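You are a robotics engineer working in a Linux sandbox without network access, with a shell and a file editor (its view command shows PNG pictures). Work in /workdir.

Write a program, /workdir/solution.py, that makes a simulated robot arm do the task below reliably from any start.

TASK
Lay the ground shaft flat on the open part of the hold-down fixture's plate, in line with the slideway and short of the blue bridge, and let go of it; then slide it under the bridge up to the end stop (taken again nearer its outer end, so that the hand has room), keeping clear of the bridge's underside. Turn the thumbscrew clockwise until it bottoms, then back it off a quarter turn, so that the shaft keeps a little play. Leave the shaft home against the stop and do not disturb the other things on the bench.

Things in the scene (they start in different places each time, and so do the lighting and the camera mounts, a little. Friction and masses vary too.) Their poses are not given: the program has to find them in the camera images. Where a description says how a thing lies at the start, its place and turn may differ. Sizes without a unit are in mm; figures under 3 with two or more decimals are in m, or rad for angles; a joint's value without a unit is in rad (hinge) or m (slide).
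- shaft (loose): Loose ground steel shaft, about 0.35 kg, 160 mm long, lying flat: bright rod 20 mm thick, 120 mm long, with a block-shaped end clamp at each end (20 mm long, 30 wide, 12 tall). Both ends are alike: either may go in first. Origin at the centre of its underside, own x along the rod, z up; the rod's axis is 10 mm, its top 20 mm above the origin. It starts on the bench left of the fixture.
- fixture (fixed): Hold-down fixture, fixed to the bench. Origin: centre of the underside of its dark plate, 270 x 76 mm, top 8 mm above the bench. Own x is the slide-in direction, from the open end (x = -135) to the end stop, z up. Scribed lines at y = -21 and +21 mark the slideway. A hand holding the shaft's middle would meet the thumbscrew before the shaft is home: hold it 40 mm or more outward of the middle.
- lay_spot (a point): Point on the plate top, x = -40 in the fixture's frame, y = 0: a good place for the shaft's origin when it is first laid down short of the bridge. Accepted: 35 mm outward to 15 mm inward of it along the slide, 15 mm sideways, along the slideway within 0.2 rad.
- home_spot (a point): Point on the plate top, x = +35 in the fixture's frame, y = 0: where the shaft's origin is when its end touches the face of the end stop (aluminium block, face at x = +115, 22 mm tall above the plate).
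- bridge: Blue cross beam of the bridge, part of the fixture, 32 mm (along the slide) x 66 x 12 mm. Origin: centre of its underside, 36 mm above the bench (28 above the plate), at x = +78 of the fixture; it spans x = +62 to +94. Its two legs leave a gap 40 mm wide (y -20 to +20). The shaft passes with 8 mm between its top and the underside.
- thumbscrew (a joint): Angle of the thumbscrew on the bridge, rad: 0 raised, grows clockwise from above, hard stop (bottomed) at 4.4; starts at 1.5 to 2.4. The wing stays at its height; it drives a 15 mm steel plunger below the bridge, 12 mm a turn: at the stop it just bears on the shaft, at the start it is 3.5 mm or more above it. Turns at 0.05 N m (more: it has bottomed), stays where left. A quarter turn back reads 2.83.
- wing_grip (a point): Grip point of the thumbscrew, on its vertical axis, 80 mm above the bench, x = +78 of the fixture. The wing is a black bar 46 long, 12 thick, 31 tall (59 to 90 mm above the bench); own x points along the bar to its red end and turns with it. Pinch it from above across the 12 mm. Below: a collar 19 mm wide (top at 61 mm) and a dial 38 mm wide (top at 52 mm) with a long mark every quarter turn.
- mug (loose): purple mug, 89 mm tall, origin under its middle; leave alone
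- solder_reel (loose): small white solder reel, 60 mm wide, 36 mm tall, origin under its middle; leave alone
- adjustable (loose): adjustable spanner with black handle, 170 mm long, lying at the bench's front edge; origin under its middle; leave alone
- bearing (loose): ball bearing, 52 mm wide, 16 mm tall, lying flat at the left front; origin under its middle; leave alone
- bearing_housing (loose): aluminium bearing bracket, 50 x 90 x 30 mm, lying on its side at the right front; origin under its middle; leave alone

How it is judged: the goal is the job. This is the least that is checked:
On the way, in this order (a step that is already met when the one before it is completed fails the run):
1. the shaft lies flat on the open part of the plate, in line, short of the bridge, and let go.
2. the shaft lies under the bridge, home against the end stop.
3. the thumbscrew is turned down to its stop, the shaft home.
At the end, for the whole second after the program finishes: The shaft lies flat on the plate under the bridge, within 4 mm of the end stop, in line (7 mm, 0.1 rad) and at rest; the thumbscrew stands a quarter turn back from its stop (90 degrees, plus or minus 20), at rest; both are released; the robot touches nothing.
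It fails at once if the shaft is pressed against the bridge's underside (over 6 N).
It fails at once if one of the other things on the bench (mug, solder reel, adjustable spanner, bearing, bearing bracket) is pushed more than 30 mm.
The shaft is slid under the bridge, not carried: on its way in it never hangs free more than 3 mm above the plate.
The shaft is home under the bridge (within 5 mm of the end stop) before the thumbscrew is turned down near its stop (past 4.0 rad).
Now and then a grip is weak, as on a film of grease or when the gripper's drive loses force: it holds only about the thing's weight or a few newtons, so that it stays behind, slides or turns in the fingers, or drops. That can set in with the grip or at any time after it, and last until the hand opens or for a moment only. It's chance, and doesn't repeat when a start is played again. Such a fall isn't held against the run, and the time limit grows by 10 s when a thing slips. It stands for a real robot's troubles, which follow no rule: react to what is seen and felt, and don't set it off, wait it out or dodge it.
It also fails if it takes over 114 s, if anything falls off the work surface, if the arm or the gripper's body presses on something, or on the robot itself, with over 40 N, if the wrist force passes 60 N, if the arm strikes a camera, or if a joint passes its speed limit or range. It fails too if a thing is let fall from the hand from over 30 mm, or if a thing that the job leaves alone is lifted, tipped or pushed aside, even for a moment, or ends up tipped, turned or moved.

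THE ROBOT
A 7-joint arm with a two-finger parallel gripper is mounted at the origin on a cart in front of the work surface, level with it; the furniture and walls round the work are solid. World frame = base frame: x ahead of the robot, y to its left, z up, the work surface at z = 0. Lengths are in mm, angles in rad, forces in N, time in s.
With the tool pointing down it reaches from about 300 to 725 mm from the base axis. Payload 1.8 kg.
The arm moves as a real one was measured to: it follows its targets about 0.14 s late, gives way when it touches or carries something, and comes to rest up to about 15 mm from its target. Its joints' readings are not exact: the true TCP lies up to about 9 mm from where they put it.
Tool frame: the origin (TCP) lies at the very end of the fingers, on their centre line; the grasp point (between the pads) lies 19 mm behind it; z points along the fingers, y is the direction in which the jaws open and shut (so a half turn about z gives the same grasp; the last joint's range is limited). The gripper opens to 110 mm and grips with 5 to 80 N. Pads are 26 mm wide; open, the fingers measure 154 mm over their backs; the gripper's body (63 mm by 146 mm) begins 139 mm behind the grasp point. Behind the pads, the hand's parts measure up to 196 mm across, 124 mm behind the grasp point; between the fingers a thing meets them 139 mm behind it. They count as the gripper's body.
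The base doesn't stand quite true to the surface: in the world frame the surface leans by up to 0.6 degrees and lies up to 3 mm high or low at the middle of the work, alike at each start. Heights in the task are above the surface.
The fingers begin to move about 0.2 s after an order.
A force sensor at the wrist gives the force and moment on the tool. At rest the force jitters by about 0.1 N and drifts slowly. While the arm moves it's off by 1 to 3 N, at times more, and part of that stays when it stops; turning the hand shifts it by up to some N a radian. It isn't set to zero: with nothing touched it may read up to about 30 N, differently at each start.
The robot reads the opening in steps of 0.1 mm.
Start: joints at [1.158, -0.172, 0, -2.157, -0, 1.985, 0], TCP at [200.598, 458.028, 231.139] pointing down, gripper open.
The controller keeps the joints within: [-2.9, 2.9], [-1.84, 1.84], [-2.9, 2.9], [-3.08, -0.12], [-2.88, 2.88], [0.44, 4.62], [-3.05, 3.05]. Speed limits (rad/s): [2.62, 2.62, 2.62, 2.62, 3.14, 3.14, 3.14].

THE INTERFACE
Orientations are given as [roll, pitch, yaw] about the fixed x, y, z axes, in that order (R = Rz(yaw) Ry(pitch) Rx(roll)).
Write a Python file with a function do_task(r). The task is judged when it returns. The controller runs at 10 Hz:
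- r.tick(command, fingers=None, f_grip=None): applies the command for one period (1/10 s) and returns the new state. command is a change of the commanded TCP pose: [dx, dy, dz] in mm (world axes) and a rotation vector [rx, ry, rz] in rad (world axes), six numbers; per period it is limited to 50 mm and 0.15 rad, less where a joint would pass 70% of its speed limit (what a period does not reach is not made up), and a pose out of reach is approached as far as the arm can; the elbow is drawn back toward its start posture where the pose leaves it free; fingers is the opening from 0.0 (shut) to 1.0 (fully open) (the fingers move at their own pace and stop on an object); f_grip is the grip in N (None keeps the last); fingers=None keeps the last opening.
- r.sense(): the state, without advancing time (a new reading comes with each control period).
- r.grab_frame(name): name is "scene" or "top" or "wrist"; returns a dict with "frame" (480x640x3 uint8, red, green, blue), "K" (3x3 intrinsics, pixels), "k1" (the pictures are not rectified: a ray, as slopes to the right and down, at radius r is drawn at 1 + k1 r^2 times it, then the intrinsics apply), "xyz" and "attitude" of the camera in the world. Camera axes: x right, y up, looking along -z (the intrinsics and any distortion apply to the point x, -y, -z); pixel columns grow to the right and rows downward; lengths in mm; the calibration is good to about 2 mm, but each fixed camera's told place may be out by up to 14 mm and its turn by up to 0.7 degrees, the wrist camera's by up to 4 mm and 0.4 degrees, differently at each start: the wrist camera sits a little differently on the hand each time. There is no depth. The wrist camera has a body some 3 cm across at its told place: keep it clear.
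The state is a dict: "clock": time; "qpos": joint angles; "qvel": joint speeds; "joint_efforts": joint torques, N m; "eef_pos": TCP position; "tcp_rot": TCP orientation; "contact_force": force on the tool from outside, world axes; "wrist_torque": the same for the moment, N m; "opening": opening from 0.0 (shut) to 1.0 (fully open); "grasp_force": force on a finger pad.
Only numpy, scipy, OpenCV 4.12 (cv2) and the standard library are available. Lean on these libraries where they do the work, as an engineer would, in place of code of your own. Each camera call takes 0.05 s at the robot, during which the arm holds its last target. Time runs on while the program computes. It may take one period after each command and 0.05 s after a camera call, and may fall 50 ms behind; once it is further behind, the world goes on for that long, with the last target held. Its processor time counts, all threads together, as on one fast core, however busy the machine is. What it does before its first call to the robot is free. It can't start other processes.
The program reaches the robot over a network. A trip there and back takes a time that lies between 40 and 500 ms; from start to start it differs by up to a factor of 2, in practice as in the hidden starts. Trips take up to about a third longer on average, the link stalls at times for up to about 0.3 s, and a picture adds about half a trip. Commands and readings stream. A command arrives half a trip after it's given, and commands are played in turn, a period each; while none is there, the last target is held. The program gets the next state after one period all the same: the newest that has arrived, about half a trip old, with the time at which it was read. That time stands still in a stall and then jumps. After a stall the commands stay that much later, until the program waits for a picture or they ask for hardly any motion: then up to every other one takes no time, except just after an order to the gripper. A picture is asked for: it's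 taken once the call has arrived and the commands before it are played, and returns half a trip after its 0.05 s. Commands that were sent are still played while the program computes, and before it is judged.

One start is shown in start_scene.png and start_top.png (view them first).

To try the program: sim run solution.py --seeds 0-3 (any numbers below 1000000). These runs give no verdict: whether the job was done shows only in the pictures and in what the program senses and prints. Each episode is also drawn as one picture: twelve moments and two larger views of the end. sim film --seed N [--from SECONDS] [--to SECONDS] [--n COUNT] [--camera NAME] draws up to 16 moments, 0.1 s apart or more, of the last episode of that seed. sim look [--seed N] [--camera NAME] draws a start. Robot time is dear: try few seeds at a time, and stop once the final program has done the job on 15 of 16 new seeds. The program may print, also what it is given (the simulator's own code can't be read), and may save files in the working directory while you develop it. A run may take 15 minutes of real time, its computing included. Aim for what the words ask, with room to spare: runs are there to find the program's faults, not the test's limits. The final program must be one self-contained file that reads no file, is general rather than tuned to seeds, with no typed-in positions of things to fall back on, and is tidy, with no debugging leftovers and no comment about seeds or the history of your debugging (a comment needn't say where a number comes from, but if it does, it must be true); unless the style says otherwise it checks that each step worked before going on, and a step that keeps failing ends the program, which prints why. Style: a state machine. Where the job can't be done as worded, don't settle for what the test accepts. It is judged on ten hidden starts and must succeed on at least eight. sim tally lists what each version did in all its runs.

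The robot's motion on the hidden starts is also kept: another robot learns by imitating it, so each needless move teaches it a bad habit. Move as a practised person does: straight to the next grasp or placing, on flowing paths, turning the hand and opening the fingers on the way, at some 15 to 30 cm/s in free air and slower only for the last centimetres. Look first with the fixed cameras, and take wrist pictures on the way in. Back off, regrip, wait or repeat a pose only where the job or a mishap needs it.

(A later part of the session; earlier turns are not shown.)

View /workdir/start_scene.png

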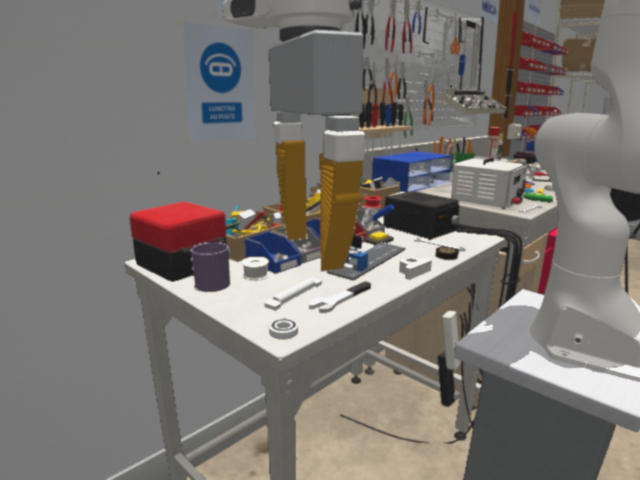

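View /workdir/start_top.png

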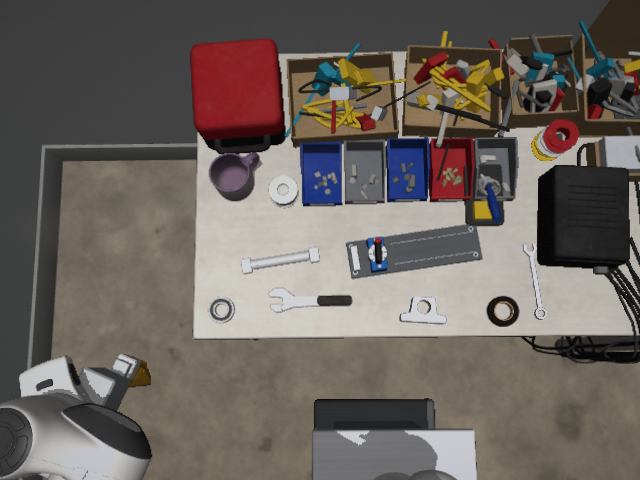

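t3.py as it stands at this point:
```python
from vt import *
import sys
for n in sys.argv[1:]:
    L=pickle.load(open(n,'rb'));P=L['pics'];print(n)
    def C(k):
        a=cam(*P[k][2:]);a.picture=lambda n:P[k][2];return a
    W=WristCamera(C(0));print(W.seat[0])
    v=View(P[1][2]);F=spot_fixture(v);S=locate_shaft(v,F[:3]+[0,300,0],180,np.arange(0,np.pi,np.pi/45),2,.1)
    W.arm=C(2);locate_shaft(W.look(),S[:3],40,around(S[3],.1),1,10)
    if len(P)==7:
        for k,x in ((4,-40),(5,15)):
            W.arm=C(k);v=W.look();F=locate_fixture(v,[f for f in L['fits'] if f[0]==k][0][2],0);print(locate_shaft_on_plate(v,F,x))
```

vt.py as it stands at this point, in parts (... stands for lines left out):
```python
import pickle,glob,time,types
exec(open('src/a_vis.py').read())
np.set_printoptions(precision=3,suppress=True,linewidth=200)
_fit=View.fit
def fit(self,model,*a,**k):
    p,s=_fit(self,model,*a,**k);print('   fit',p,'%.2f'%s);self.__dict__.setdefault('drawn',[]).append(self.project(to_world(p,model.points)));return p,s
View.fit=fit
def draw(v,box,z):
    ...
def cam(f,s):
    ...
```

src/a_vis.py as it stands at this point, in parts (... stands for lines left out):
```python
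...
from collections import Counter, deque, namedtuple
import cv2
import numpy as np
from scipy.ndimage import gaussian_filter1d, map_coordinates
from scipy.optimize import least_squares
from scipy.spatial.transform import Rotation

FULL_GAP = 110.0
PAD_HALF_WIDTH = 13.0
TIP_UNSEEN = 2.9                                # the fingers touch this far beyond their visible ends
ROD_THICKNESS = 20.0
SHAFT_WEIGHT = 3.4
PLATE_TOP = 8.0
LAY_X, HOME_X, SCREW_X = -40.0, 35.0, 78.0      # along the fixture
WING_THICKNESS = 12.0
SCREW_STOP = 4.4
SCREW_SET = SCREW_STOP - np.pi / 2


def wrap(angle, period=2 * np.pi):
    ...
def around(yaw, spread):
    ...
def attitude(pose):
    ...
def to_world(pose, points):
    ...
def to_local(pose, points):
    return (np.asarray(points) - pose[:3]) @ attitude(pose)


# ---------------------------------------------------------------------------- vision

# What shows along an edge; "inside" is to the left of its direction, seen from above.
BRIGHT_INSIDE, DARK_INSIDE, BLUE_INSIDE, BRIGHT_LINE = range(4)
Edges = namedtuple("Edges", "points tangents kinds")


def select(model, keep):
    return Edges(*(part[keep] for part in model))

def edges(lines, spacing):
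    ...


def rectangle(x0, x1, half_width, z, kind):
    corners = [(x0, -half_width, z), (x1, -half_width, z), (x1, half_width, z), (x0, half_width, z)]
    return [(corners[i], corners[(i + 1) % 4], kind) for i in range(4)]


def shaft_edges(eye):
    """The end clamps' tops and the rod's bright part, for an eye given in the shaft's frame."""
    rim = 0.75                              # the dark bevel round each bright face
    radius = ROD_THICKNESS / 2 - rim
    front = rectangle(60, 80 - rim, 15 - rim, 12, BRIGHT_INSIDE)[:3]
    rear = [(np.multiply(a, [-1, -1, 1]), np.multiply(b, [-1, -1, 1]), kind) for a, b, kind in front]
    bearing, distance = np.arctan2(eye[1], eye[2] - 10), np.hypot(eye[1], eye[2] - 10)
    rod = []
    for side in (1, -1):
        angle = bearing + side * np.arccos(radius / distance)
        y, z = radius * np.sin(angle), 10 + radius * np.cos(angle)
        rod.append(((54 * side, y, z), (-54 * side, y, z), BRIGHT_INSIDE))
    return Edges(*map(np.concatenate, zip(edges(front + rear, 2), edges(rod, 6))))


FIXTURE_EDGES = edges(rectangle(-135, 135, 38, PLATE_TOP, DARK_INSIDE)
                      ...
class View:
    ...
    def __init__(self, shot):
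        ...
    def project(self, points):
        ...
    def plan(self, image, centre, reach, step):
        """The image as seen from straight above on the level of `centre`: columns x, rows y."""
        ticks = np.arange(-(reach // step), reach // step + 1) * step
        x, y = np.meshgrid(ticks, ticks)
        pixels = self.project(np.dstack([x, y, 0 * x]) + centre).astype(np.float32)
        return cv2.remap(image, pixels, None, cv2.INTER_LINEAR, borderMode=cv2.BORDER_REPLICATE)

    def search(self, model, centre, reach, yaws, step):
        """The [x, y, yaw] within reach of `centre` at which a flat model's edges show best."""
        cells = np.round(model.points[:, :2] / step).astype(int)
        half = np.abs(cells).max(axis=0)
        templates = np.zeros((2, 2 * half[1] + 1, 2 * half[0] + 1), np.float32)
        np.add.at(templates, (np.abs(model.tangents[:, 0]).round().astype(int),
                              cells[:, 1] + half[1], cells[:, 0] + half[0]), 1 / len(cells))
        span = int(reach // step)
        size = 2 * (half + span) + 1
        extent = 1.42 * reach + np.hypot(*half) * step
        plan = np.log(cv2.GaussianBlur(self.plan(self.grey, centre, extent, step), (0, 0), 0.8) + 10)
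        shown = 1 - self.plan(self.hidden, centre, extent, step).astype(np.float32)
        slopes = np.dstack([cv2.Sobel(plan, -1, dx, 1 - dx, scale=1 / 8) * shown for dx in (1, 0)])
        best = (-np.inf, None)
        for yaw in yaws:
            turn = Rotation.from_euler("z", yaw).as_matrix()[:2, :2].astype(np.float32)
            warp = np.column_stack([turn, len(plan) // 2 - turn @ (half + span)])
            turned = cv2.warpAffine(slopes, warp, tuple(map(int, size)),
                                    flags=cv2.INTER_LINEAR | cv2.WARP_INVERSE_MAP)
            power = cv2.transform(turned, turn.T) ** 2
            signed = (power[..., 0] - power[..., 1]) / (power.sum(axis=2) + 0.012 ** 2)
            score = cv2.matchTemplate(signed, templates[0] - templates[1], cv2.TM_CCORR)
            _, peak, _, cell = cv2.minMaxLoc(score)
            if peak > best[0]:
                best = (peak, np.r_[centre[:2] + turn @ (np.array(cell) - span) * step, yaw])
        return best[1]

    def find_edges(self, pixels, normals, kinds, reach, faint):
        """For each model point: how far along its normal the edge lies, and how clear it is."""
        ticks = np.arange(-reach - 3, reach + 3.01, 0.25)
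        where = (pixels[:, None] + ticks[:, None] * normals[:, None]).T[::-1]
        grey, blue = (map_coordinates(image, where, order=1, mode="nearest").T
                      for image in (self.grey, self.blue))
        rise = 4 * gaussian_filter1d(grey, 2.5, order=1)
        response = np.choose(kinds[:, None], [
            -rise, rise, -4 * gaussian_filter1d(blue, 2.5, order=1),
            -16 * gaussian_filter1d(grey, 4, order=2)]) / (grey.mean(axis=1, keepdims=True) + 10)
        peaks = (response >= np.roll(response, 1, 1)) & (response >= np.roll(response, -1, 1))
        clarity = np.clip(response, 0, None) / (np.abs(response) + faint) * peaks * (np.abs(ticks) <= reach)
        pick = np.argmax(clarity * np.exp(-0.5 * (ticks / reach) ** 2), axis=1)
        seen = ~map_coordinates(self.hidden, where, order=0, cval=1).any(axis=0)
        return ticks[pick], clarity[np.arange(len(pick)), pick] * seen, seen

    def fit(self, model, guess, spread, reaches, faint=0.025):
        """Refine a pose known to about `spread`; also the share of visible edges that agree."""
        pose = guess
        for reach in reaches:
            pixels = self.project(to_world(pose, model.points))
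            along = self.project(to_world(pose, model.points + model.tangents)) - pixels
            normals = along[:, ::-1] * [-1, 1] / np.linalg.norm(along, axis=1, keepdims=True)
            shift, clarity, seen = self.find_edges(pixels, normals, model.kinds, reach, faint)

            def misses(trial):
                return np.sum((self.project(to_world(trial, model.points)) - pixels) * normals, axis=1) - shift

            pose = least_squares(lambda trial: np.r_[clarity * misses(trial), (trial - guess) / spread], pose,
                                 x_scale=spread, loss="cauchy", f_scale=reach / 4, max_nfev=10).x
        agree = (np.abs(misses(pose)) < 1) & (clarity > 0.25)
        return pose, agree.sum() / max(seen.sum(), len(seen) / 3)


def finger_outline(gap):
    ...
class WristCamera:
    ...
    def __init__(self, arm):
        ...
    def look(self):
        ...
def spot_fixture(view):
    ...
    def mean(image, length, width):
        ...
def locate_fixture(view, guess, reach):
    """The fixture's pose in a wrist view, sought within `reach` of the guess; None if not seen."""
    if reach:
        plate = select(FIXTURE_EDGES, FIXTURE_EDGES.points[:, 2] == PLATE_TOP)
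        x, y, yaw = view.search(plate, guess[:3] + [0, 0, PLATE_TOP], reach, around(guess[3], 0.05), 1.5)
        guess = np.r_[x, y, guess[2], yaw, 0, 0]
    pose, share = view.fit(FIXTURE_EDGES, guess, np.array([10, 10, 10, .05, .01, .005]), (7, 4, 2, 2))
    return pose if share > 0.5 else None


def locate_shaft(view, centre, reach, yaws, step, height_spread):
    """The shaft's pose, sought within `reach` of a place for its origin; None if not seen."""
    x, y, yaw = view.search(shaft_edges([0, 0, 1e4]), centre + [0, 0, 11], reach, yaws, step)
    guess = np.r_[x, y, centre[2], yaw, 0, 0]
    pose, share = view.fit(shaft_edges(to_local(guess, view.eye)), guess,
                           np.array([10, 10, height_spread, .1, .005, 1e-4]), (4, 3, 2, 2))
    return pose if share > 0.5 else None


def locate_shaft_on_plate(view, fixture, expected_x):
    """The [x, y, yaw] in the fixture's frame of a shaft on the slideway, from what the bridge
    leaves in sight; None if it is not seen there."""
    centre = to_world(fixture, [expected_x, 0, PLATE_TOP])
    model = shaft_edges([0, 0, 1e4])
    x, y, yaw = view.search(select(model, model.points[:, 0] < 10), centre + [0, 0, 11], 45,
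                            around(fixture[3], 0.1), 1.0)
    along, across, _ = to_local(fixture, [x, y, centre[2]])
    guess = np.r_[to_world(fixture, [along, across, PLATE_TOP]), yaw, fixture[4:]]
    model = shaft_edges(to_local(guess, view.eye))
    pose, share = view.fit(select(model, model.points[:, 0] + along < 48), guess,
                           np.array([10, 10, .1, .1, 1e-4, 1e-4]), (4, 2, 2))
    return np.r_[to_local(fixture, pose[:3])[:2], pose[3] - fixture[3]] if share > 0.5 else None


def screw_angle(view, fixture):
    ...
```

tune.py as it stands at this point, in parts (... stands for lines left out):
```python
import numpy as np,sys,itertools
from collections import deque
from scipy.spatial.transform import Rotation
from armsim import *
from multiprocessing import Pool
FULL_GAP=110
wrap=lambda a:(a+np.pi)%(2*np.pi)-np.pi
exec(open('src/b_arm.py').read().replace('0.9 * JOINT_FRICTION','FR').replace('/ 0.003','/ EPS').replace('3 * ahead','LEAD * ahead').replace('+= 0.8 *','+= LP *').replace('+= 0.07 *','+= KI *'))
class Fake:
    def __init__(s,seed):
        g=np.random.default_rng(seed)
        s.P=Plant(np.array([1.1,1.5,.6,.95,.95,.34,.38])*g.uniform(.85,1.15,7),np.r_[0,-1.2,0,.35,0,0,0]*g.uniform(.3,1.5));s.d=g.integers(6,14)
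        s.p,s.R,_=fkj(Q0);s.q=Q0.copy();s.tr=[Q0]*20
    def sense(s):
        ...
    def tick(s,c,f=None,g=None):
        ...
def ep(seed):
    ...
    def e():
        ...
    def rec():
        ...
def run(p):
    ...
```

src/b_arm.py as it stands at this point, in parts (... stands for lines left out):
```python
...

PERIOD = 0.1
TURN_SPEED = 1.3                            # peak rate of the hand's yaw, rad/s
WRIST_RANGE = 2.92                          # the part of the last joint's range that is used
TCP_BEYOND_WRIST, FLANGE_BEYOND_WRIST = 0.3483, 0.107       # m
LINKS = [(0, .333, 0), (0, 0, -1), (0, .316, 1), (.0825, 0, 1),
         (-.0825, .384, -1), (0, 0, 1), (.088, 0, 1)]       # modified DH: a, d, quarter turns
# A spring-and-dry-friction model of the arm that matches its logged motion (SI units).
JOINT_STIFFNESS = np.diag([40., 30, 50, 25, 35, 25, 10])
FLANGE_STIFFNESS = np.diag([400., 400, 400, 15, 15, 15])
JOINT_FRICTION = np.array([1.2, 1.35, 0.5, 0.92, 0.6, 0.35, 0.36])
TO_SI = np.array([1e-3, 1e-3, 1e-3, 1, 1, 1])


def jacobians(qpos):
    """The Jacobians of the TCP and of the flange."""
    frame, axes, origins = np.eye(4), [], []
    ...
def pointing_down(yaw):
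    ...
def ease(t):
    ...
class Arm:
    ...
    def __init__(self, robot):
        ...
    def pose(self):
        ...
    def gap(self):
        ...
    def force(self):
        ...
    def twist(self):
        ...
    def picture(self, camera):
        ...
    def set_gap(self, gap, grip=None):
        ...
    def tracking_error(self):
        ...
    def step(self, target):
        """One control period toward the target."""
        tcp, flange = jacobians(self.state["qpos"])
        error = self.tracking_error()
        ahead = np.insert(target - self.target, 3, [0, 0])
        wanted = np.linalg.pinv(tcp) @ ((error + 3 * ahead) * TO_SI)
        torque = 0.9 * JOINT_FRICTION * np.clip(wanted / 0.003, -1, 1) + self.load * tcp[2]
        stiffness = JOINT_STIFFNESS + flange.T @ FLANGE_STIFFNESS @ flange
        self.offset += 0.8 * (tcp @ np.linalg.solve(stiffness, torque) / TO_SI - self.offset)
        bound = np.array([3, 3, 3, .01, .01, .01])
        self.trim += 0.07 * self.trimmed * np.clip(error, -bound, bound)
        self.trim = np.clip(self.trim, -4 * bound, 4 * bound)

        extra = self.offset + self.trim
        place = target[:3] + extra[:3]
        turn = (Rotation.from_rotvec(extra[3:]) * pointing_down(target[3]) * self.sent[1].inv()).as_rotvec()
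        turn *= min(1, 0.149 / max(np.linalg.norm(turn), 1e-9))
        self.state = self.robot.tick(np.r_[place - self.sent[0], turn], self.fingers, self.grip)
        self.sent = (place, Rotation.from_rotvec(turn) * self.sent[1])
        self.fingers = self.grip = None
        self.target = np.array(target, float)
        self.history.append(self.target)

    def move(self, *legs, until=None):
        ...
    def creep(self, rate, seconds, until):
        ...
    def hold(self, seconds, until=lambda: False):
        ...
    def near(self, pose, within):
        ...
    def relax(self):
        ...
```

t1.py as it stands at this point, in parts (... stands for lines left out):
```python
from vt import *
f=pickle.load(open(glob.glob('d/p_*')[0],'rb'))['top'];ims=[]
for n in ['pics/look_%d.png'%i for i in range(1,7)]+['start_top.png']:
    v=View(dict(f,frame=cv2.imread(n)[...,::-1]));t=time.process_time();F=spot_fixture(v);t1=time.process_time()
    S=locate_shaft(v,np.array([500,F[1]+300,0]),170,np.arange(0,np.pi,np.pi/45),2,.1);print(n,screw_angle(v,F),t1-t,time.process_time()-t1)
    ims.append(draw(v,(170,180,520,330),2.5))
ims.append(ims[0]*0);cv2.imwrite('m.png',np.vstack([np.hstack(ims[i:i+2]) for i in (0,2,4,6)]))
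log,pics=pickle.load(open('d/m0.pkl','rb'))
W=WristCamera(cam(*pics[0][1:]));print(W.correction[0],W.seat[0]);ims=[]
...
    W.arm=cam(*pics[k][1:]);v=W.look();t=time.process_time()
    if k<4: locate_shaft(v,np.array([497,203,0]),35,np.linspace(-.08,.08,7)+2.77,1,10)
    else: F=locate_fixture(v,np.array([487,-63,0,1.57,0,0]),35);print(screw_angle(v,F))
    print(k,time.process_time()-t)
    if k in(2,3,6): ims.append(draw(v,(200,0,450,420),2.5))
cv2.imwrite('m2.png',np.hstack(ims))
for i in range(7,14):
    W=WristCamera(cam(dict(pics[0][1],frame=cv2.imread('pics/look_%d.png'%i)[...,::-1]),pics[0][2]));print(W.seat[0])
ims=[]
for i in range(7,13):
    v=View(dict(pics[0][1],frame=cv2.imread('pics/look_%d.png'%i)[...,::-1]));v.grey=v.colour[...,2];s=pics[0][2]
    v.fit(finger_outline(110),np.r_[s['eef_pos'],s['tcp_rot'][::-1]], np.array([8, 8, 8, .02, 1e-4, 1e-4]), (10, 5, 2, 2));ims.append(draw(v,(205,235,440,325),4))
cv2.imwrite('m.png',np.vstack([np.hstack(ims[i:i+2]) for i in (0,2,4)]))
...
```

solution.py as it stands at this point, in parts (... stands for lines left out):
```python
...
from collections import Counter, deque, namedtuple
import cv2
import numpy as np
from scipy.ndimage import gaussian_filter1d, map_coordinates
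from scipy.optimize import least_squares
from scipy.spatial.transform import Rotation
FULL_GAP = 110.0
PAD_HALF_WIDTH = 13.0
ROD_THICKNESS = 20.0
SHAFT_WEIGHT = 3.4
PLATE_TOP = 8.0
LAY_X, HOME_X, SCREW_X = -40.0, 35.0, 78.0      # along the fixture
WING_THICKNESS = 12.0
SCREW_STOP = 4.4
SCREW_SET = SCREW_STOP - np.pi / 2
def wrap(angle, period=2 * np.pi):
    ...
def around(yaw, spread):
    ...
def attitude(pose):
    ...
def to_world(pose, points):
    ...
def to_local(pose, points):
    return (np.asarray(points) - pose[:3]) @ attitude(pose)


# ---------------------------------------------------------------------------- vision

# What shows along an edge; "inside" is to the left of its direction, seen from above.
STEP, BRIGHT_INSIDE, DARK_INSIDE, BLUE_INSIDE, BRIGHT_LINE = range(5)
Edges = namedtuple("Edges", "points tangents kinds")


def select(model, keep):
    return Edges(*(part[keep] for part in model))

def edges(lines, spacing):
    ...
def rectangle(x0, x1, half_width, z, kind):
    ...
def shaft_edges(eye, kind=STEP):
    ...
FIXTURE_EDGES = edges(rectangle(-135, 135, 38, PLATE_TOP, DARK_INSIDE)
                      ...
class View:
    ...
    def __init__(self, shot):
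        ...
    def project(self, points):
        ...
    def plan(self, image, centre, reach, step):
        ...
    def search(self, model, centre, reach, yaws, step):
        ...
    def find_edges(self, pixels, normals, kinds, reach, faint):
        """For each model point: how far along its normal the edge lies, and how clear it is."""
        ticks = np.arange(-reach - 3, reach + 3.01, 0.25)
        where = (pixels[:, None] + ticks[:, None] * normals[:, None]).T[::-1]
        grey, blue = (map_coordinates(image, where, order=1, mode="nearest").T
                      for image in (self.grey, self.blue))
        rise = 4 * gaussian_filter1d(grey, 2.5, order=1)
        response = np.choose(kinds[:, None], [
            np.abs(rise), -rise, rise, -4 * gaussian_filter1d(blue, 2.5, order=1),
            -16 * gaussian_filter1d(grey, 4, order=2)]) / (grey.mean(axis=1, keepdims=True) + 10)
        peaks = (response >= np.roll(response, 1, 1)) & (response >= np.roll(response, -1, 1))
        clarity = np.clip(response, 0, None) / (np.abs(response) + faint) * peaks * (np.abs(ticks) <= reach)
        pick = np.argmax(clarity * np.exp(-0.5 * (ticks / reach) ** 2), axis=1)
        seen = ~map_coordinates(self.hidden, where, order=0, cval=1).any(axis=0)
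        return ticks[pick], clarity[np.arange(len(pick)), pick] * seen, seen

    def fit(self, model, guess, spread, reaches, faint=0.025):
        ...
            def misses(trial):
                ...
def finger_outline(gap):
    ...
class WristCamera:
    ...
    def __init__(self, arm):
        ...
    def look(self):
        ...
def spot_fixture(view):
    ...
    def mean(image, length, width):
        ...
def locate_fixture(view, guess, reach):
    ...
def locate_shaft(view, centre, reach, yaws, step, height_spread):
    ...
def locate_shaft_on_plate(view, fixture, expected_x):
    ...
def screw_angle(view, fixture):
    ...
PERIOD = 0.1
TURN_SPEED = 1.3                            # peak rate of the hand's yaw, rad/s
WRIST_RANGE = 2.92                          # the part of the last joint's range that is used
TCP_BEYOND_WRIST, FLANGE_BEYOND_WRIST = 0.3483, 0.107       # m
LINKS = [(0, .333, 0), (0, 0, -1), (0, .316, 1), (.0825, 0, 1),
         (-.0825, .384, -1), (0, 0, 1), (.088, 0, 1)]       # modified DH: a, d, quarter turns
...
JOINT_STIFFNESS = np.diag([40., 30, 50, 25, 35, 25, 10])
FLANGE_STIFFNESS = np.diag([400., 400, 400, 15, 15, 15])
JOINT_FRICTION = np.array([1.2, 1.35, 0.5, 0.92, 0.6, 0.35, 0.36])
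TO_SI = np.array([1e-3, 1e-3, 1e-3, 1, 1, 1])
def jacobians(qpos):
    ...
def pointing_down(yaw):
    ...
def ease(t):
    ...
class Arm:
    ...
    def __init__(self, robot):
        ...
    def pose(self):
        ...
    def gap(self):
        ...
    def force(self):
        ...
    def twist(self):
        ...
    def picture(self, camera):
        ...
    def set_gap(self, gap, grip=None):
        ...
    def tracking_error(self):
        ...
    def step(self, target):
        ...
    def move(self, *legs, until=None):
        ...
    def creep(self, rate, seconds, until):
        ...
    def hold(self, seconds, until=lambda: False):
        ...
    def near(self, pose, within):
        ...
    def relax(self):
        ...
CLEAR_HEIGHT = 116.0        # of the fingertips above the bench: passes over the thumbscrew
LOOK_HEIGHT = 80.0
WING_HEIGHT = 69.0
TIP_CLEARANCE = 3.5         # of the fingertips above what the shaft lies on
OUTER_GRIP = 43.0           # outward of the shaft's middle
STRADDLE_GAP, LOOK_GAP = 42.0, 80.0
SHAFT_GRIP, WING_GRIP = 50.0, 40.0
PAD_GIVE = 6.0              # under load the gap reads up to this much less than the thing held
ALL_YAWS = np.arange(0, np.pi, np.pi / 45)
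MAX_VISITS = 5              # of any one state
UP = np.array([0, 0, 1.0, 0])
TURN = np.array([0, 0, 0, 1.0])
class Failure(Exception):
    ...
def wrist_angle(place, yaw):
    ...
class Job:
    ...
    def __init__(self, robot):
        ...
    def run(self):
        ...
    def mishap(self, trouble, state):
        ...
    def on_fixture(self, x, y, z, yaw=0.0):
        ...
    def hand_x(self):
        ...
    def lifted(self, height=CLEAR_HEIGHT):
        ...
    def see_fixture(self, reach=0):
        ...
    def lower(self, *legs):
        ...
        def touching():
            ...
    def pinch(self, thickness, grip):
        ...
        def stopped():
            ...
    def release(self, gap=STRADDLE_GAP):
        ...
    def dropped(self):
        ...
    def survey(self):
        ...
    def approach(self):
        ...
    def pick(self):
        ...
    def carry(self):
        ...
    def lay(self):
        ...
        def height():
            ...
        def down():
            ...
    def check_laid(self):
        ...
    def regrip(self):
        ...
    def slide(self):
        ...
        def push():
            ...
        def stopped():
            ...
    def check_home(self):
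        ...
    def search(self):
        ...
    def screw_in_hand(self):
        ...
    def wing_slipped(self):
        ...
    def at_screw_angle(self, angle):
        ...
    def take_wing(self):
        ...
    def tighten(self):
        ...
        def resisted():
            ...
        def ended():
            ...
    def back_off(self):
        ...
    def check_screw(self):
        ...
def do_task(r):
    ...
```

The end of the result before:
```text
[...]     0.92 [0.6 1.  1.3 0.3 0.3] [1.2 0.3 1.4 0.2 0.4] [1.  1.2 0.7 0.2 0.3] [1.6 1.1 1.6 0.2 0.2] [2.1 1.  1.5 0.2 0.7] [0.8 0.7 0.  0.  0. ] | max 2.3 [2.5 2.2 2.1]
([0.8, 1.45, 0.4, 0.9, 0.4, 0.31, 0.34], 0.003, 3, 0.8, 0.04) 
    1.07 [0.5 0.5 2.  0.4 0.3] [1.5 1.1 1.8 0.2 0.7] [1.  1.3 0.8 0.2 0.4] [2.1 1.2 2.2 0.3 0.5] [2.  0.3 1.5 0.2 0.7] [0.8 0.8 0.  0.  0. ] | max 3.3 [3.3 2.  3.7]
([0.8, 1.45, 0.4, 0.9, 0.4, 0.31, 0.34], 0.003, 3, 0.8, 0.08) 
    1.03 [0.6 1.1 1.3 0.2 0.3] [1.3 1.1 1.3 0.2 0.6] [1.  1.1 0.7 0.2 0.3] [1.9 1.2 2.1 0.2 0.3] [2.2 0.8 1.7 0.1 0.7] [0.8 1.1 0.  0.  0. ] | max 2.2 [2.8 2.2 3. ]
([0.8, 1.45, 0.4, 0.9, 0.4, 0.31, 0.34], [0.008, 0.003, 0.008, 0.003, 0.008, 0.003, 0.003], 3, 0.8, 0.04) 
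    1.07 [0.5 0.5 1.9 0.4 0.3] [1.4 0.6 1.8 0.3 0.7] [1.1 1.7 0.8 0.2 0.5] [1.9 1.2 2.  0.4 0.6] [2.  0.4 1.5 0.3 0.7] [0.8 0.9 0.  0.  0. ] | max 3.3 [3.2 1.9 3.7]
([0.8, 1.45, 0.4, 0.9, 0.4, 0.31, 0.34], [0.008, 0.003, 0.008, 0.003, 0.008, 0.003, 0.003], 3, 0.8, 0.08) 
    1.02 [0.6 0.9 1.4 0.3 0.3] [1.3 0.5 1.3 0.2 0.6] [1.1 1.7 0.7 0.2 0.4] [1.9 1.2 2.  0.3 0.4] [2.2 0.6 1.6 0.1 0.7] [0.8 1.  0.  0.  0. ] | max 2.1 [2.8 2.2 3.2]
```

```bash
cd /workdir; python3 - <<'E'
s=open('src/a_vis.py').read()
a=s.index("    def search(");b=s.index("    def find_edges")
s=s[:a]+'''    def search(self, model, centre, reach, yaws, step):
        """Places [x, y, yaw] within reach of `centre` where a flat model's edges show, best first."""
        cells = np.round(model.points[:, :2] / step).astype(int)
        half = np.abs(cells).max(axis=0)
        # One template and one edge map for each way (+x, +y, -x, -y) in which an edge brightens.
        quarters = np.round(np.arctan2(model.tangents[:, 1], model.tangents[:, 0]) / (np.pi / 2)).astype(int)
        ways = (quarters + np.where(model.kinds == DARK_INSIDE, -1, 1)) % 4
        template = np.zeros((2 * half[1] + 1, 2 * half[0] + 1, 4), np.float32)
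        np.add.at(template, (cells[:, 1] + half[1], cells[:, 0] + half[0], ways), 1)
        span = int(reach // step)
        size = tuple(map(int, 2 * (half + span) + 1))
        extent = 1.42 * reach + np.hypot(*half) * step
        plan = np.log(self.plan(self.grey, centre, extent, step) + 10)
        shown = 1 - self.plan(self.hidden, centre, extent, step).astype(np.float32)
        slopes = np.dstack([cv2.Sobel(plan, -1, dx, 1 - dx, scale=1 / 8) * shown for dx in (1, 0)])
        slopes /= np.sqrt(np.sum(slopes ** 2, axis=2, keepdims=True) + 0.012 ** 2)
        found = []
        for yaw in yaws:
            turn = Rotation.from_euler("z", yaw).as_matrix()[:2, :2]
            warp = np.column_stack([turn, len(plan) // 2 - turn @ (half + span)])
            turned = cv2.warpAffine(slopes, warp, size, flags=cv2.INTER_LINEAR | cv2.WARP_INVERSE_MAP)
            maps = np.maximum(cv2.transform(turned, np.vstack([turn.T, -turn.T])), 0) ** 2
            score = cv2.matchTemplate(maps + cv2.dilate(maps, None), template, cv2.TM_CCORR)
            _, peak, _, cell = cv2.minMaxLoc(score)
            found.append((peak, *(centre[:2] + turn @ (np.array(cell) - span) * step), yaw))
        return np.array(sorted(found, reverse=True))[:, 1:]

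'''+s[b:]
a=s.index("            pose = least_squares(");b=s.index("        agree = ")
s=s[:a]+'''            def residuals(trial):
                miss = clarity * misses(trial) / (reach / 4)
                softened = reach / 4 * np.sign(miss) * np.sqrt(np.log1p(miss ** 2))     # Cauchy loss
                return np.r_[softened, (trial - guess) / spread]

            pose = least_squares(residuals, pose, x_scale=spread, max_nfev=8).x
'''+s[b:]
s=s.replace('''def shaft_edges(eye):
    """The end clamps' tops and the rod's bright part, for an eye given in the shaft's frame."""
    rim = 0.75                              # the dark bevel round each bright face
''','''def shaft_edges(rim, eye=(0, 0, 1e4)):
    """The end clamps' tops and the rod, less a dark rim, for an eye given in the shaft's frame."""
''')
s=s.replace("reach, around(guess[3], 0.05), 1.5)","reach, around(guess[3], 0.05), 1.5)[0]")
s=s.replace("FIXTURE_EDGES.points[:, 2] == PLATE_TOP)","FIXTURE_EDGES.kinds == DARK_INSIDE)")
a=s.index("    x, y, yaw = view.search(shaft_edges([0");b=s.index("def locate_shaft_on_plate")
s=s[:a]+'''    fits = []
    for x, y, yaw in view.search(shaft_edges(SHAFT_BEVEL), centre + [0, 0, 11], reach, yaws, step)[:3]:
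        guess = np.r_[x, y, centre[2], yaw, 0, 0]
        fits.append(view.fit(shaft_edges(SHAFT_BEVEL, to_local(guess, view.eye)), guess,
                             np.array([10, 10, height_spread, .1, .005, 1e-4]), (4, 3, 2, 2)))
        if fits[-1][1] > 0.8:
            break
    pose, share = max(fits, key=lambda fit: fit[1])
    return pose if share > 0.55 else None


'''+s[b:]
s=s.replace("model = shaft_edges([0, 0, 1e4])","model = shaft_edges(0)").replace("around(fixture[3], 0.1), 1.0)","around(fixture[3], 0.1), 1.0)[0]").replace("model = shaft_edges(to_local(guess, view.eye))","model = shaft_edges(0, to_local(guess, view.eye))")
s=s.replace("SHAFT_WEIGHT = 3.4\n","SHAFT_BEVEL = 0.75                              # shows dark against the bench, light against the plate\nSHAFT_WEIGHT = 3.4\n")
open('src/a_vis.py','w').write(s)
s=open('src/b_arm.py').read()
s=s.replace("# A spring-and-dry-friction model of the arm that matches its logged motion (SI units).","# The arm as springs with dry friction (SI units); a little less friction than it has is offset.")
s=s.replace("JOINT_FRICTION = np.array([1.2, 1.35, 0.5, 0.92, 0.6, 0.35, 0.36])","JOINT_FRICTION = np.array([0.8, 1.45, 0.4, 0.9, 0.8, 0.31, 0.34])\nFRICTION_RAMP = np.array([8, 3, 8, 3, 8, 3, 3]) * 1e-3      # wanted joint motion that gets all of it")
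s=s.replace("0.9 * JOINT","JOINT").replace("/ 0.003","/ FRICTION_RAMP").replace("+= 0.07 *","+= 0.08 *")
open('src/b_arm.py','w').write(s)
E
python3 t3.py d/r_2170294.pkl d/r_2171399.pkl d/r_2171395.pkl
for s in 6 7 8 9 10 11 12 13 14 15 16 17 18 19 20 21 22; do sim look --seed $s --camera top; done | tail -1
cat > t4.py <<'E'
from vt import *
f=pickle.load(open(glob.glob('d/p_*')[0],'rb'))['top'];ims=[]
for n in ['pics/look_%d.png'%i for i in [*range(1,7),*range(14,31)]]+['start_top.png']:
    v=View(dict(f,frame=cv2.imread(n)[...,::-1]));t=time.process_time();F=spot_fixture(v);t1=time.process_time()
    S=locate_shaft(v,np.array([F[0],F[1]+300,0]),180,np.arange(0,np.pi,np.pi/45),2,.1);print(n,screw_angle(v,F),t1-t,time.process_time()-t1)
    ims.append(draw(v,(160,160,520,340),1.35))
cv2.imwrite('m.png',np.vstack([np.hstack(ims[i:i+4]) for i in range(0,24,4)]))
E
ls pics | sort -V | tail -3; python3 t4.py
```

View /workdir/m.png

```text
d/r_2170294.pkl
   fit [201.629 454.988 231.564   1.161   0.     -3.141] 1.00
[  69.123   -2.156 -221.343]
   fit [488.76  -63.758   0.006   1.574   0.     -0.   ] 0.94
   fit [499.97  203.814   0.005   2.778  -0.      0.   ] 0.82
   fit [497.258 207.593   5.322   2.789   0.001   0.   ] 0.88
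d/r_2171399.pkl
   fit [198.585 456.964 231.08    1.159   0.     -3.141] 1.00
[  68.525    1.286 -221.824]
   fit [480.558  43.252  -0.002   1.768  -0.     -0.   ] 0.96
   fit [440.993 292.52   -0.004   2.77   -0.      0.   ] 0.80
   fit [440.963 292.547  -0.004   2.769  -0.      0.   ] 0.79
   fit [400.611 398.258  -0.002   0.002   0.     -0.   ] 0.32
   fit [455.722 280.736   5.633   2.767   0.001  -0.   ] 0.63
   fit [463.228 277.78   -7.684   2.767  -0.      0.   ] 0.50
   fit [455.718 280.739   5.657   2.767   0.001  -0.   ] 0.68
   fit [497.542  26.63    4.813   1.769   0.011  -0.012] 0.91
   fit [506.774 -12.008  13.253   1.768   0.011  -0.012] 0.99
[-39.787  -1.537  -0.002]
   fit [497.462  26.703   5.093   1.769   0.007  -0.011] 0.64
   fit [490.713  61.033  12.833   1.769   0.007  -0.011] 1.00
[34.928 -0.222 -0.   ]
d/r_2171395.pkl
   fit [201.439 454.519 230.014   1.152   0.     -3.141] 1.00
[  69.611   -2.766 -222.887]
   fit [534.878  55.487   0.005   1.391  -0.     -0.   ] 0.88
   fit [492.064 321.136   0.005   0.211  -0.001  -0.   ] 0.71
   fit [492.051 321.132   0.005   0.212  -0.001  -0.   ] 0.72
   fit [492.106 321.139   0.005   0.211  -0.001  -0.   ] 0.74
   fit [482.827 321.38    3.449   0.215   0.     -0.   ] 0.80
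   fit [482.827 321.377   3.421   0.216   0.     -0.   ] 0.82
   fit [528.715  53.735   5.839   1.393   0.007  -0.009] 0.89
   fit [523.966  14.709  14.084   1.394   0.007  -0.009] 0.52
[-39.305  -2.286   0.001]
   fit [528.502  53.623   5.479   1.394   0.003  -0.009] 0.69
   fit [535.268  88.001  13.374   1.387   0.003  -0.009] 0.82
[35.009 -0.674 -0.007]
picture: /workdir/pics/look_30.png
look_28.png
look_29.png
look_30.png
   fit [488.769 -63.753   0.006   1.574   0.     -0.   ] 0.94
   fit [499.981 203.791  -0.001   2.779  -0.      0.   ] 0.82
pics/look_1.png 1.8362418156812814 0.14727595299999985 0.6590806360000001
   fit [526.651  49.15    0.007   1.787   0.     -0.   ] 0.90
   fit [482.348 299.873   0.      2.788   0.      0.   ] 0.82
pics/look_2.png 2.0547419255440005 0.18692601200000025 0.6550819379999999
   fit [549.262  64.303  -0.002   1.418   0.      0.   ] 0.94
   fit [500.833 325.328  -0.002   0.238   0.001  -0.   ] 0.62
   fit [500.806 325.317  -0.002   0.239   0.001  -0.   ] 0.65
   fit [703.942 492.137   0.      1.65    0.      0.   ] 0.38
pics/look_3.png 1.7175598486523707 0.16154934399999998 0.720323096
   fit [539.564  35.885  -0.003   1.455  -0.     -0.   ] 0.94
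   fit [432.781 388.138  -0.     -0.034   0.     -0.   ] 0.40
   fit [471.945 370.833  -0.002   0.096   0.001  -0.   ] 0.71
   fit [471.953 370.866  -0.002   0.096   0.001  -0.   ] 0.67
pics/look_4.png 2.0949019867884253 0.15657616799999996 0.7207523670000002
   fit [490.434 -18.822   0.005   1.411   0.     -0.   ] 0.93
   fit [487.828 243.453  -0.001   0.838   0.      0.   ] 0.79
   fit [617.331 114.743   0.001   1.616   0.      0.   ] 0.45
   fit [531.613 405.781  -0.      0.023  -0.     -0.   ] 0.33
pics/look_5.png 2.3066397005768384 0.156572186 0.7206066989999993
   fit [527.383  61.728  -0.005   1.453   0.      0.   ] 0.89
   fit [713.141 274.963   0.      1.67   -0.      0.   ] 0.47
   fit [717.766 276.023   0.001   1.747  -0.      0.   ] 0.51
   fit [687.25  505.192   0.      1.586  -0.     -0.   ] 0.39
pics/look_6.png 2.14654994429437 0.1648764190000005 0.74709073
   fit [523.808  63.028  -0.003   1.494  -0.     -0.   ] 0.90
   fit [733.026 281.133   0.      2.034   0.     -0.   ] 0.36
   fit [706.601 271.642  -0.      1.72    0.     -0.   ] 0.43
   fit [705.003 272.976   0.      1.59    0.     -0.   ] 0.38
pics/look_14.png 2.0995820353938734 0.16191174500000027 0.7331346339999998
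   fit [514.528  14.193   0.008   1.671   0.     -0.   ] 0.94
   fit [609.451 299.677   0.      1.77   -0.      0.   ] 0.66
   fit [609.441 299.677   0.      1.771  -0.      0.   ] 0.66
   fit [433.146 421.143  -0.      0.015   0.     -0.   ] 0.36
pics/look_15.png 1.692549536217209 0.160242341 0.7324474359999993
   fit [517.593  18.613  -0.005   1.797  -0.      0.   ] 0.97
   fit [632.939 413.566   0.      0.15    0.      0.   ] 0.40
   fit [693.22  500.478  -0.      1.615  -0.      0.   ] 0.48
   fit [700.05  305.773  -0.      1.981   0.     -0.   ] 0.45
pics/look_16.png 1.573690068540518 0.11035925400000046 0.623622567
   fit [535.682 -29.389  -0.003   1.68   -0.      0.   ] 0.89
   fit [546.734 251.954  -0.001   1.461   0.      0.   ] 0.53
   fit [365.5    85.653   0.      1.559  -0.     -0.   ] 0.25
   fit [434.991 376.797  -0.     -0.02    0.     -0.   ] 0.32
pics/look_17.png 1.4896982589595287 0.18780099099999958 0.7977094180000002
   fit [513.138  -0.058  -0.002   1.439  -0.      0.   ] 0.88
   fit [526.687 224.534  -0.002   0.392   0.001  -0.   ] 0.65
   fit [363.017 342.895   0.      1.593  -0.     -0.   ] 0.39
   fit [526.622 224.545  -0.002   0.393   0.001  -0.   ] 0.64
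pics/look_18.png 1.9107740134299065 0.17976965700000136 0.775003095999999
   fit [511.269  30.239   0.004   1.346   0.      0.   ] 0.75
   fit [467.905 253.138  -0.      1.262  -0.      0.   ] 0.77
   fit [467.876 253.147  -0.      1.262  -0.      0.   ] 0.78
   fit [467.902 253.15   -0.      1.262  -0.      0.   ] 0.78
pics/look_19.png 2.34248235312893 0.12610206399999946 0.5673332680000005
   fit [523.128  45.296  -0.004   1.398  -0.      0.   ] 0.87
   fit [721.574 283.333   0.      1.974   0.     -0.   ] 0.40
   fit [369.926 339.116   0.      1.54   -0.     -0.   ] 0.36
   fit [720.675 282.625   0.      1.999   0.      0.   ] 0.39
pics/look_20.png 2.342845442183886 0.11673940400000049 0.5222224049999991
   fit [569.466  22.616   0.006   1.489   0.     -0.   ] 0.80
   fit [496.528 331.617  -0.001   2.714  -0.      0.   ] 0.64
   fit [742.442 278.305   0.      1.992   0.      0.   ] 0.50
   fit [742.333 278.129   0.      1.988   0.      0.   ] 0.52
pics/look_21.png 2.354848368682357 0.13127271299999954 0.6822651400000002
   fit [517.366  -7.637   0.007   1.726   0.     -0.   ] 0.95
   fit [496.609 249.52   -0.001   1.724   0.      0.   ] 0.77
   fit [496.633 249.524  -0.001   1.723   0.      0.   ] 0.77
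   fit [409.365 396.664  -0.     -0.009   0.     -0.   ] 0.34
pics/look_22.png 1.889763311311313 0.15603916599999934 0.7328467190000012
   fit [511.305  63.998   0.006   1.378   0.     -0.   ] 0.87
   fit [423.315 388.925  -0.      0.002   0.      0.   ] 0.33
   fit [519.242 283.779  -0.001   2.755  -0.      0.   ] 0.82
pics/look_23.png 1.8554817644822967 0.16202072800000167 0.6521684529999998
   fit [504.578 -46.393  -0.003   1.506  -0.      0.   ] 0.89
   fit [371.577  97.738   0.      1.562  -0.     -0.   ] 0.48
   fit [371.483  94.338   0.      1.565  -0.     -0.   ] 0.48
   fit [436.712 383.415  -0.     -0.001   0.     -0.   ] 0.34
pics/look_24.png 1.519202631873062 0.1619210649999996 0.7380991250000015
   fit [498.743 -39.828   0.007   1.531   0.     -0.   ] 0.80
   fit [525.699 345.637   0.001   3.049   0.001   0.   ] 0.65
   fit [525.654 345.659   0.001   3.049   0.001   0.   ] 0.67
   fit [525.658 345.668   0.001  -0.092  -0.001  -0.   ] 0.67
pics/look_25.png 2.2339836474294703 0.16257942100000022 0.6662798119999991
   fit [547.897  78.76   -0.005   1.395   0.      0.   ] 0.88
   fit [693.897 383.021  -0.     -0.039   0.      0.   ] 0.42
   fit [527.318 258.019  -0.002   0.529   0.001   0.   ] 0.69
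   fit [730.098 542.285   0.      1.555  -0.      0.   ] 0.55
pics/look_26.png 1.9012705613267742 0.15668526400000005 0.6970633950000007
   fit [513.052  18.162  -0.005   1.395   0.      0.   ] 0.90
   fit [654.04  327.297  -0.      0.415   0.     -0.   ] 0.57
   fit [527.596 263.526  -0.      0.512  -0.     -0.   ] 0.58
   fit [530.97  265.677  -0.001   0.509   0.001  -0.   ] 0.54
pics/look_27.png 1.7601468385945978 0.1679789389999975 0.7448942450000011
   fit [520.87   37.076  -0.001   1.599  -0.     -0.   ] 0.86
   fit [536.288 305.502   0.      1.311  -0.      0.   ] 0.71
   fit [536.233 305.557   0.      1.311  -0.      0.   ] 0.70
   fit [536.255 305.526   0.      1.311  -0.      0.   ] 0.70
pics/look_28.png 2.245720664882045 0.16137183200000038 0.757743585
   fit [495.17  -45.076  -0.003   1.363  -0.      0.   ] 0.87
   fit [686.634 106.66    0.      0.053  -0.     -0.   ] 0.49
   fit [506.255 279.365  -0.002   1.008   0.001   0.   ] 0.52
   fit [686.831 102.762   0.      0.134  -0.      0.   ] 0.61
pics/look_29.png 2.385180468129626 0.1621805560000027 0.7495230209999981
   fit [522.057  -5.057  -0.004   1.623  -0.      0.   ] 0.90
   fit [719.679 391.448  -0.      1.39    0.      0.   ] 0.47
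   fit [729.279 389.21    0.      1.249  -0.      0.   ] 0.43
   fit [729.397 389.231  -0.      1.244   0.      0.   ] 0.45
pics/look_30.png 1.5356425656979371 0.16465058100000007 0.7480881690000025
   fit [533.601 -53.955   0.003   1.72    0.     -0.   ] 0.97
   fit [717.538  84.859   0.      0.098  -0.     -0.   ] 0.43
   fit [638.187 377.749  -0.      0.009   0.     -0.   ] 0.28
   fit [649.85   88.516   0.001   1.604   0.      0.   ] 0.50
start_top.png 1.5885697809274812 0.17718541300000012 0.7312153099999996
```

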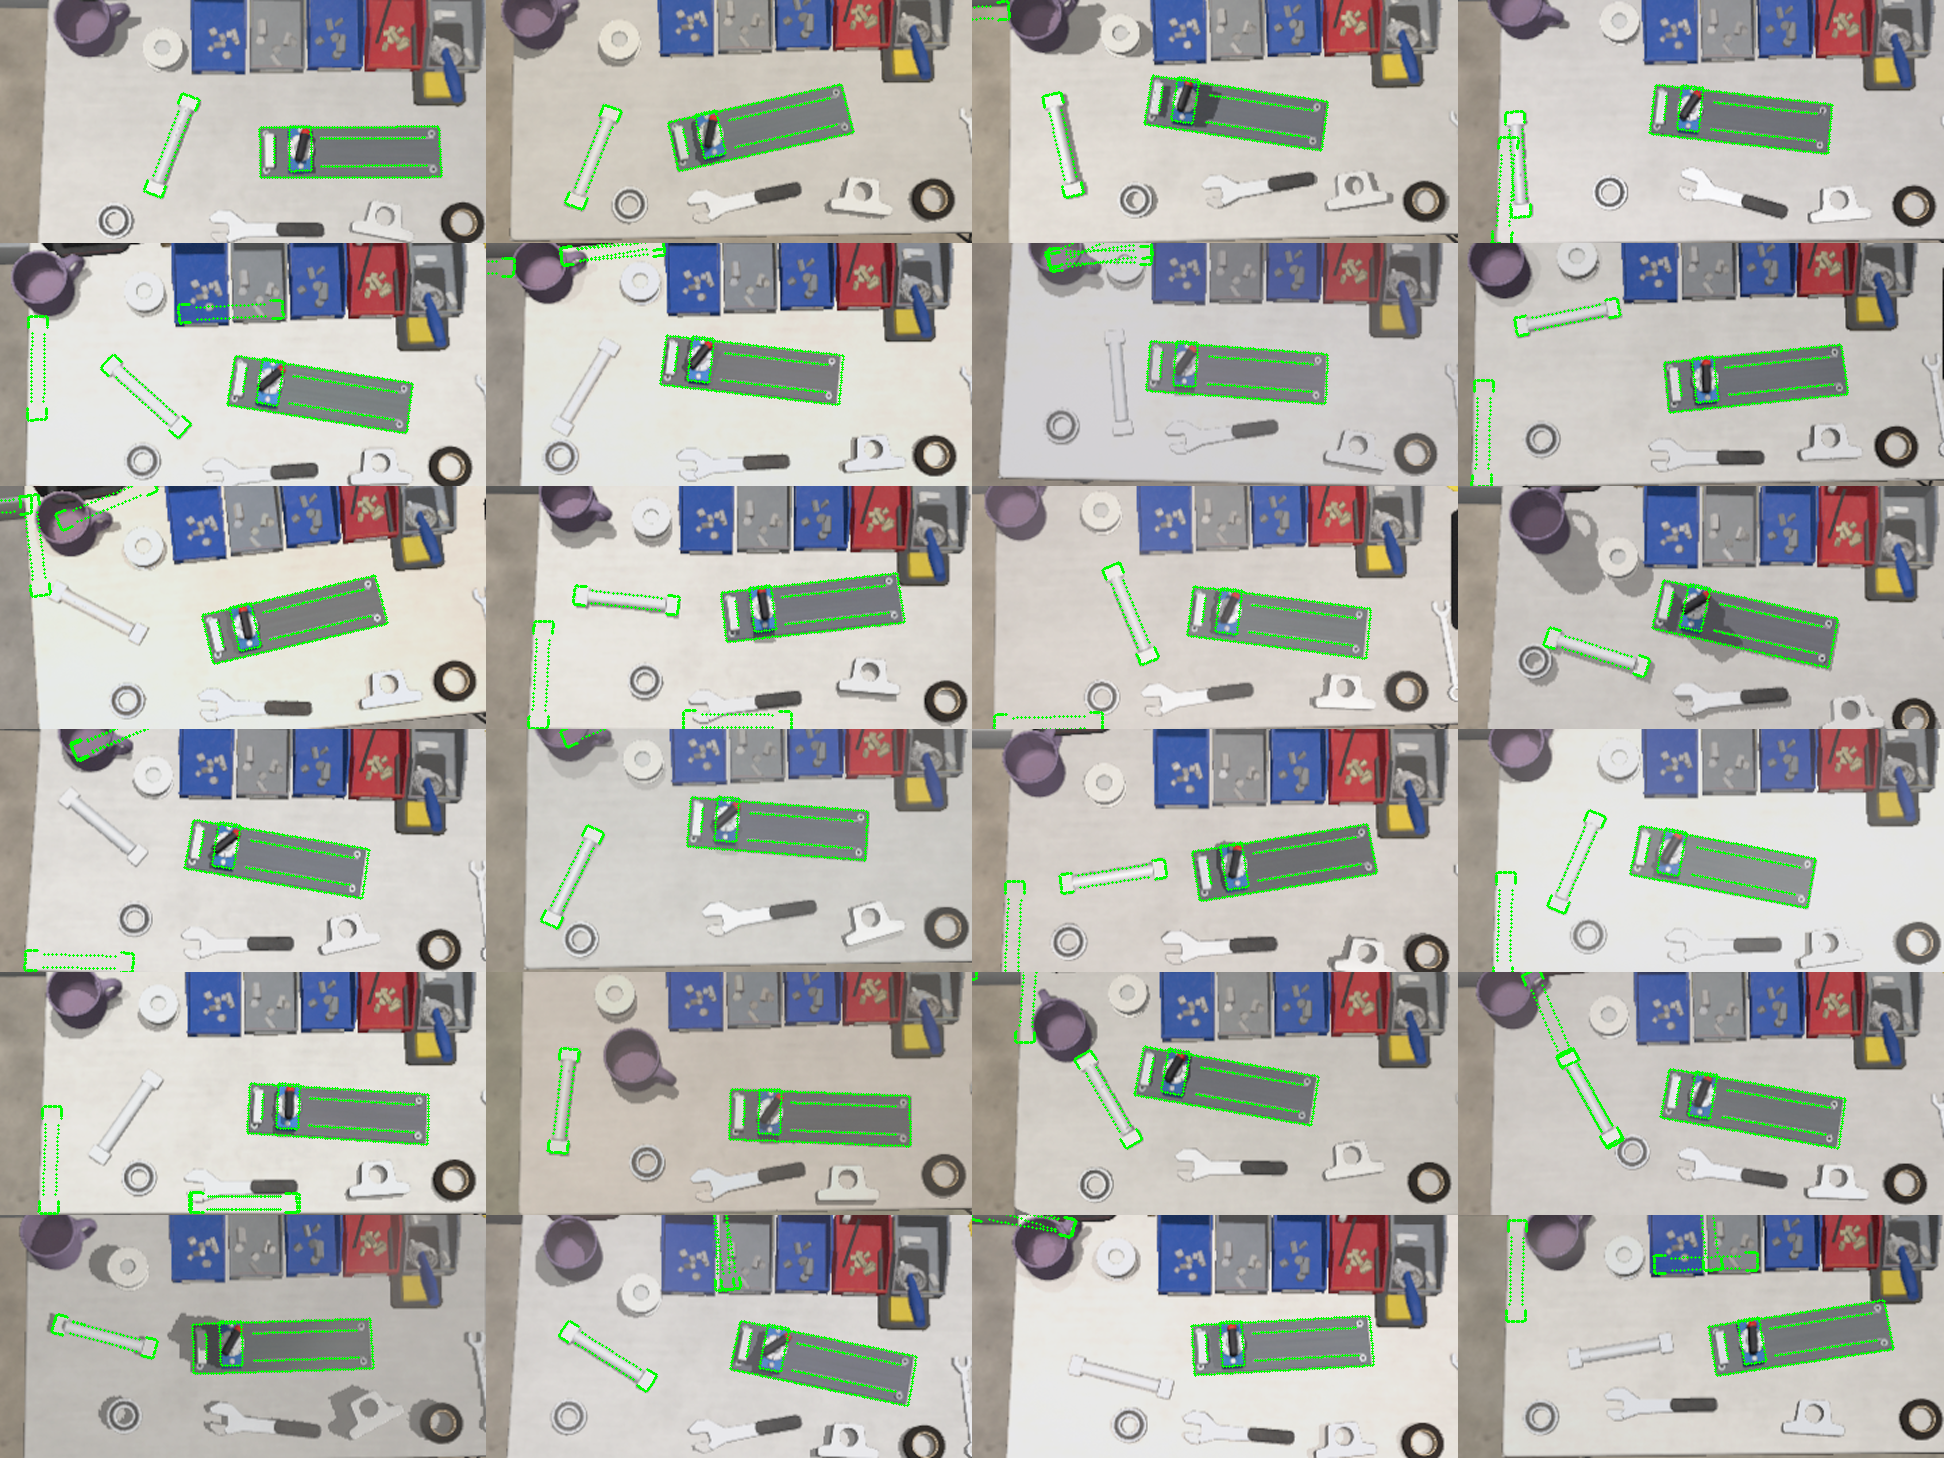

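```bash
cd /workdir; python3 - <<'E'
s=open('src/a_vis.py').read()
a=s.index("    def search(");b=s.index("    def find_edges")
s=s[:a]+'''    def search(self, model, centre, reach, yaws, step):
        """The (score, x, y, yaw) within reach of `centre` where a flat model's edges show best."""
        cells = np.round(model.points[:, :2] / step).astype(int)
        half = np.abs(cells).max(axis=0)
        # Template and picture both count an edge across x as +1 and one along x as -1.
        template = np.zeros(2 * half[::-1] + 1, np.float32)
        np.add.at(template, tuple((cells + half).T[::-1]), (1 - 2 * model.tangents[:, 0] ** 2) / len(cells))
        span = int(reach // step)
        size = tuple(map(int, 2 * (half + span) + 1))
        extent = 1.42 * reach + np.hypot(*half) * step
        plan = np.log(self.plan(self.grey, centre, extent, step) + 10)
        shown = 1 - self.plan(self.hidden, centre, extent, step).astype(np.float32)
        dx, dy = (cv2.Sobel(plan, -1, order, 1 - order, scale=1 / 8) * shown for order in (1, 0))
        tensor = cv2.GaussianBlur(np.dstack([dx * dx - dy * dy, 2 * dx * dy]) / (dx * dx + dy * dy + EPS ** 2)[..., None],
                                  (0, 0), BLUR)
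        found = []
        for yaw in yaws:
            turn = Rotation.from_euler("z", yaw).as_matrix()[:2, :2]
            warp = np.column_stack([turn, len(plan) // 2 - turn @ (half + span)])
            across = cv2.transform(tensor, np.array([[np.cos(2 * yaw), np.sin(2 * yaw)]]))
            across = cv2.warpAffine(across, warp, size, flags=cv2.INTER_LINEAR | cv2.WARP_INVERSE_MAP)
            _, peak, _, cell = cv2.minMaxLoc(cv2.matchTemplate(across, template, cv2.TM_CCORR))
            found.append((peak, *(centre[:2] + turn @ (np.array(cell) - span) * step), yaw))
        return max(found)

'''+s[b:]
s=s.replace("BRIGHT_INSIDE, DARK_INSIDE, BLUE_INSIDE, BRIGHT_LINE = range(4)","STEP, BRIGHT_INSIDE, DARK_INSIDE, BLUE_INSIDE, BRIGHT_LINE = range(5)").replace("            -rise, rise,","            np.abs(rise), -rise, rise,")
s=s.replace("radius = ROD_THICKNESS / 2 - rim","radius = ROD_THICKNESS / 2 - 0.4").replace("(-54 * side, y, z), BRIGHT_INSIDE)","(-54 * side, y, z), STEP)")
s=s.replace("x, y, yaw = view.search(plate","_, x, y, yaw = view.search(plate").replace("1.5)[0]","1.5)").replace("x, y, yaw = view.search(select","_, x, y, yaw = view.search(select").replace("1.0)[0]","1.0)")
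s=s.replace("np.abs(misses(pose)) < 1)","np.abs(misses(pose)) < 1.3)")
a=s.index("    fits = []");b=s.index("def locate_shaft_on_plate")
s=s[:a]+'''    levels = [centre + [0, 0, rise] for rise in ((-7, 0, 7) if height_spread > 5 else (0,))]
    _, x, y, yaw, z = max((*view.search(shaft_edges(0), level + [0, 0, 11], reach, yaws, step), level[2])
                          for level in levels)
    guess = np.r_[x, y, z, yaw, 0, 0]
    pose, share = view.fit(shaft_edges(SHAFT_BEVEL, to_local(guess, view.eye)), guess,
                           np.array([10, 10, height_spread, .1, .005, 1e-4]), (4, 3, 2, 2))
    return pose if share > 0.5 else None


'''+s[b:]
open('src/a_vis.py','w').write(s)
E
cat > t5.py <<'E'
import vt
from vt import *
View.fit=vt._fit
from multiprocessing import Pool
f=pickle.load(open(glob.glob('d/p_*')[0],'rb'))['top']
V=[View(dict(f,frame=cv2.imread(n)[...,::-1])) for n in ['pics/look_%d.png'%i for i in [*range(1,7),*range(14,31)]]+['start_top.png']]
F=[spot_fixture(v) for v in V]
def run(p):
    vt.EPS,vt.BLUR,rim=p;out=[]
    for v,fx in zip(V,F):
        v.hidden[:]=0;Y=np.arange(0,np.pi,np.pi/45);c=np.array([fx[0],fx[1]+300,11]);m=shaft_edges(rim)
        a=v.search(m,c,180,Y,2);P=np.r_[a[1:3],0,a[3],0,0]
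        cv2.fillConvexPoly(v.hidden,v.project(to_world(P,[[90,22,11],[90,-22,11],[-90,-22,11],[-90,22,11]])).astype('i4'),1)
        b=v.search(m,c,180,Y,2);out.append((a[0],b[0]))
    return p,np.array(out)
np.set_printoptions(precision=2)
for p,o in Pool(4).imap(run,[(e,b,r) for e in (.006,.012,.025) for b in (.3,.8) for r in (0,.75)]): print(p,'min best %.2f max false %.2f min margin %.2f'%(o[:,0].min(),o[:,1].max(),(o[:,0]-o[:,1]).min()))
E
export OMP_NUM_THREADS=1; python3 t5.py
```

```text
(0.006, 0.3, 0) min best 0.62 max false 0.68 min margin 0.03
(0.006, 0.3, 0.75) min best 0.64 max false 0.68 min margin 0.01
(0.006, 0.8, 0) min best 0.56 max false 0.63 min margin 0.02
(0.006, 0.8, 0.75) min best 0.57 max false 0.63 min margin 0.01
(0.012, 0.3, 0) min best 0.60 max false 0.66 min margin 0.02
(0.012, 0.3, 0.75) min best 0.61 max false 0.65 min margin 0.02
(0.012, 0.8, 0) min best 0.54 max false 0.61 min margin 0.01
(0.012, 0.8, 0.75) min best 0.54 max false 0.60 min margin 0.01
(0.025, 0.3, 0) min best 0.53 max false 0.60 min margin 0.02
(0.025, 0.3, 0.75) min best 0.54 max false 0.59 min margin 0.01
(0.025, 0.8, 0) min best 0.48 max false 0.56 min margin 0.00
(0.025, 0.8, 0.75) min best 0.48 max false 0.55 min margin 0.00
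```

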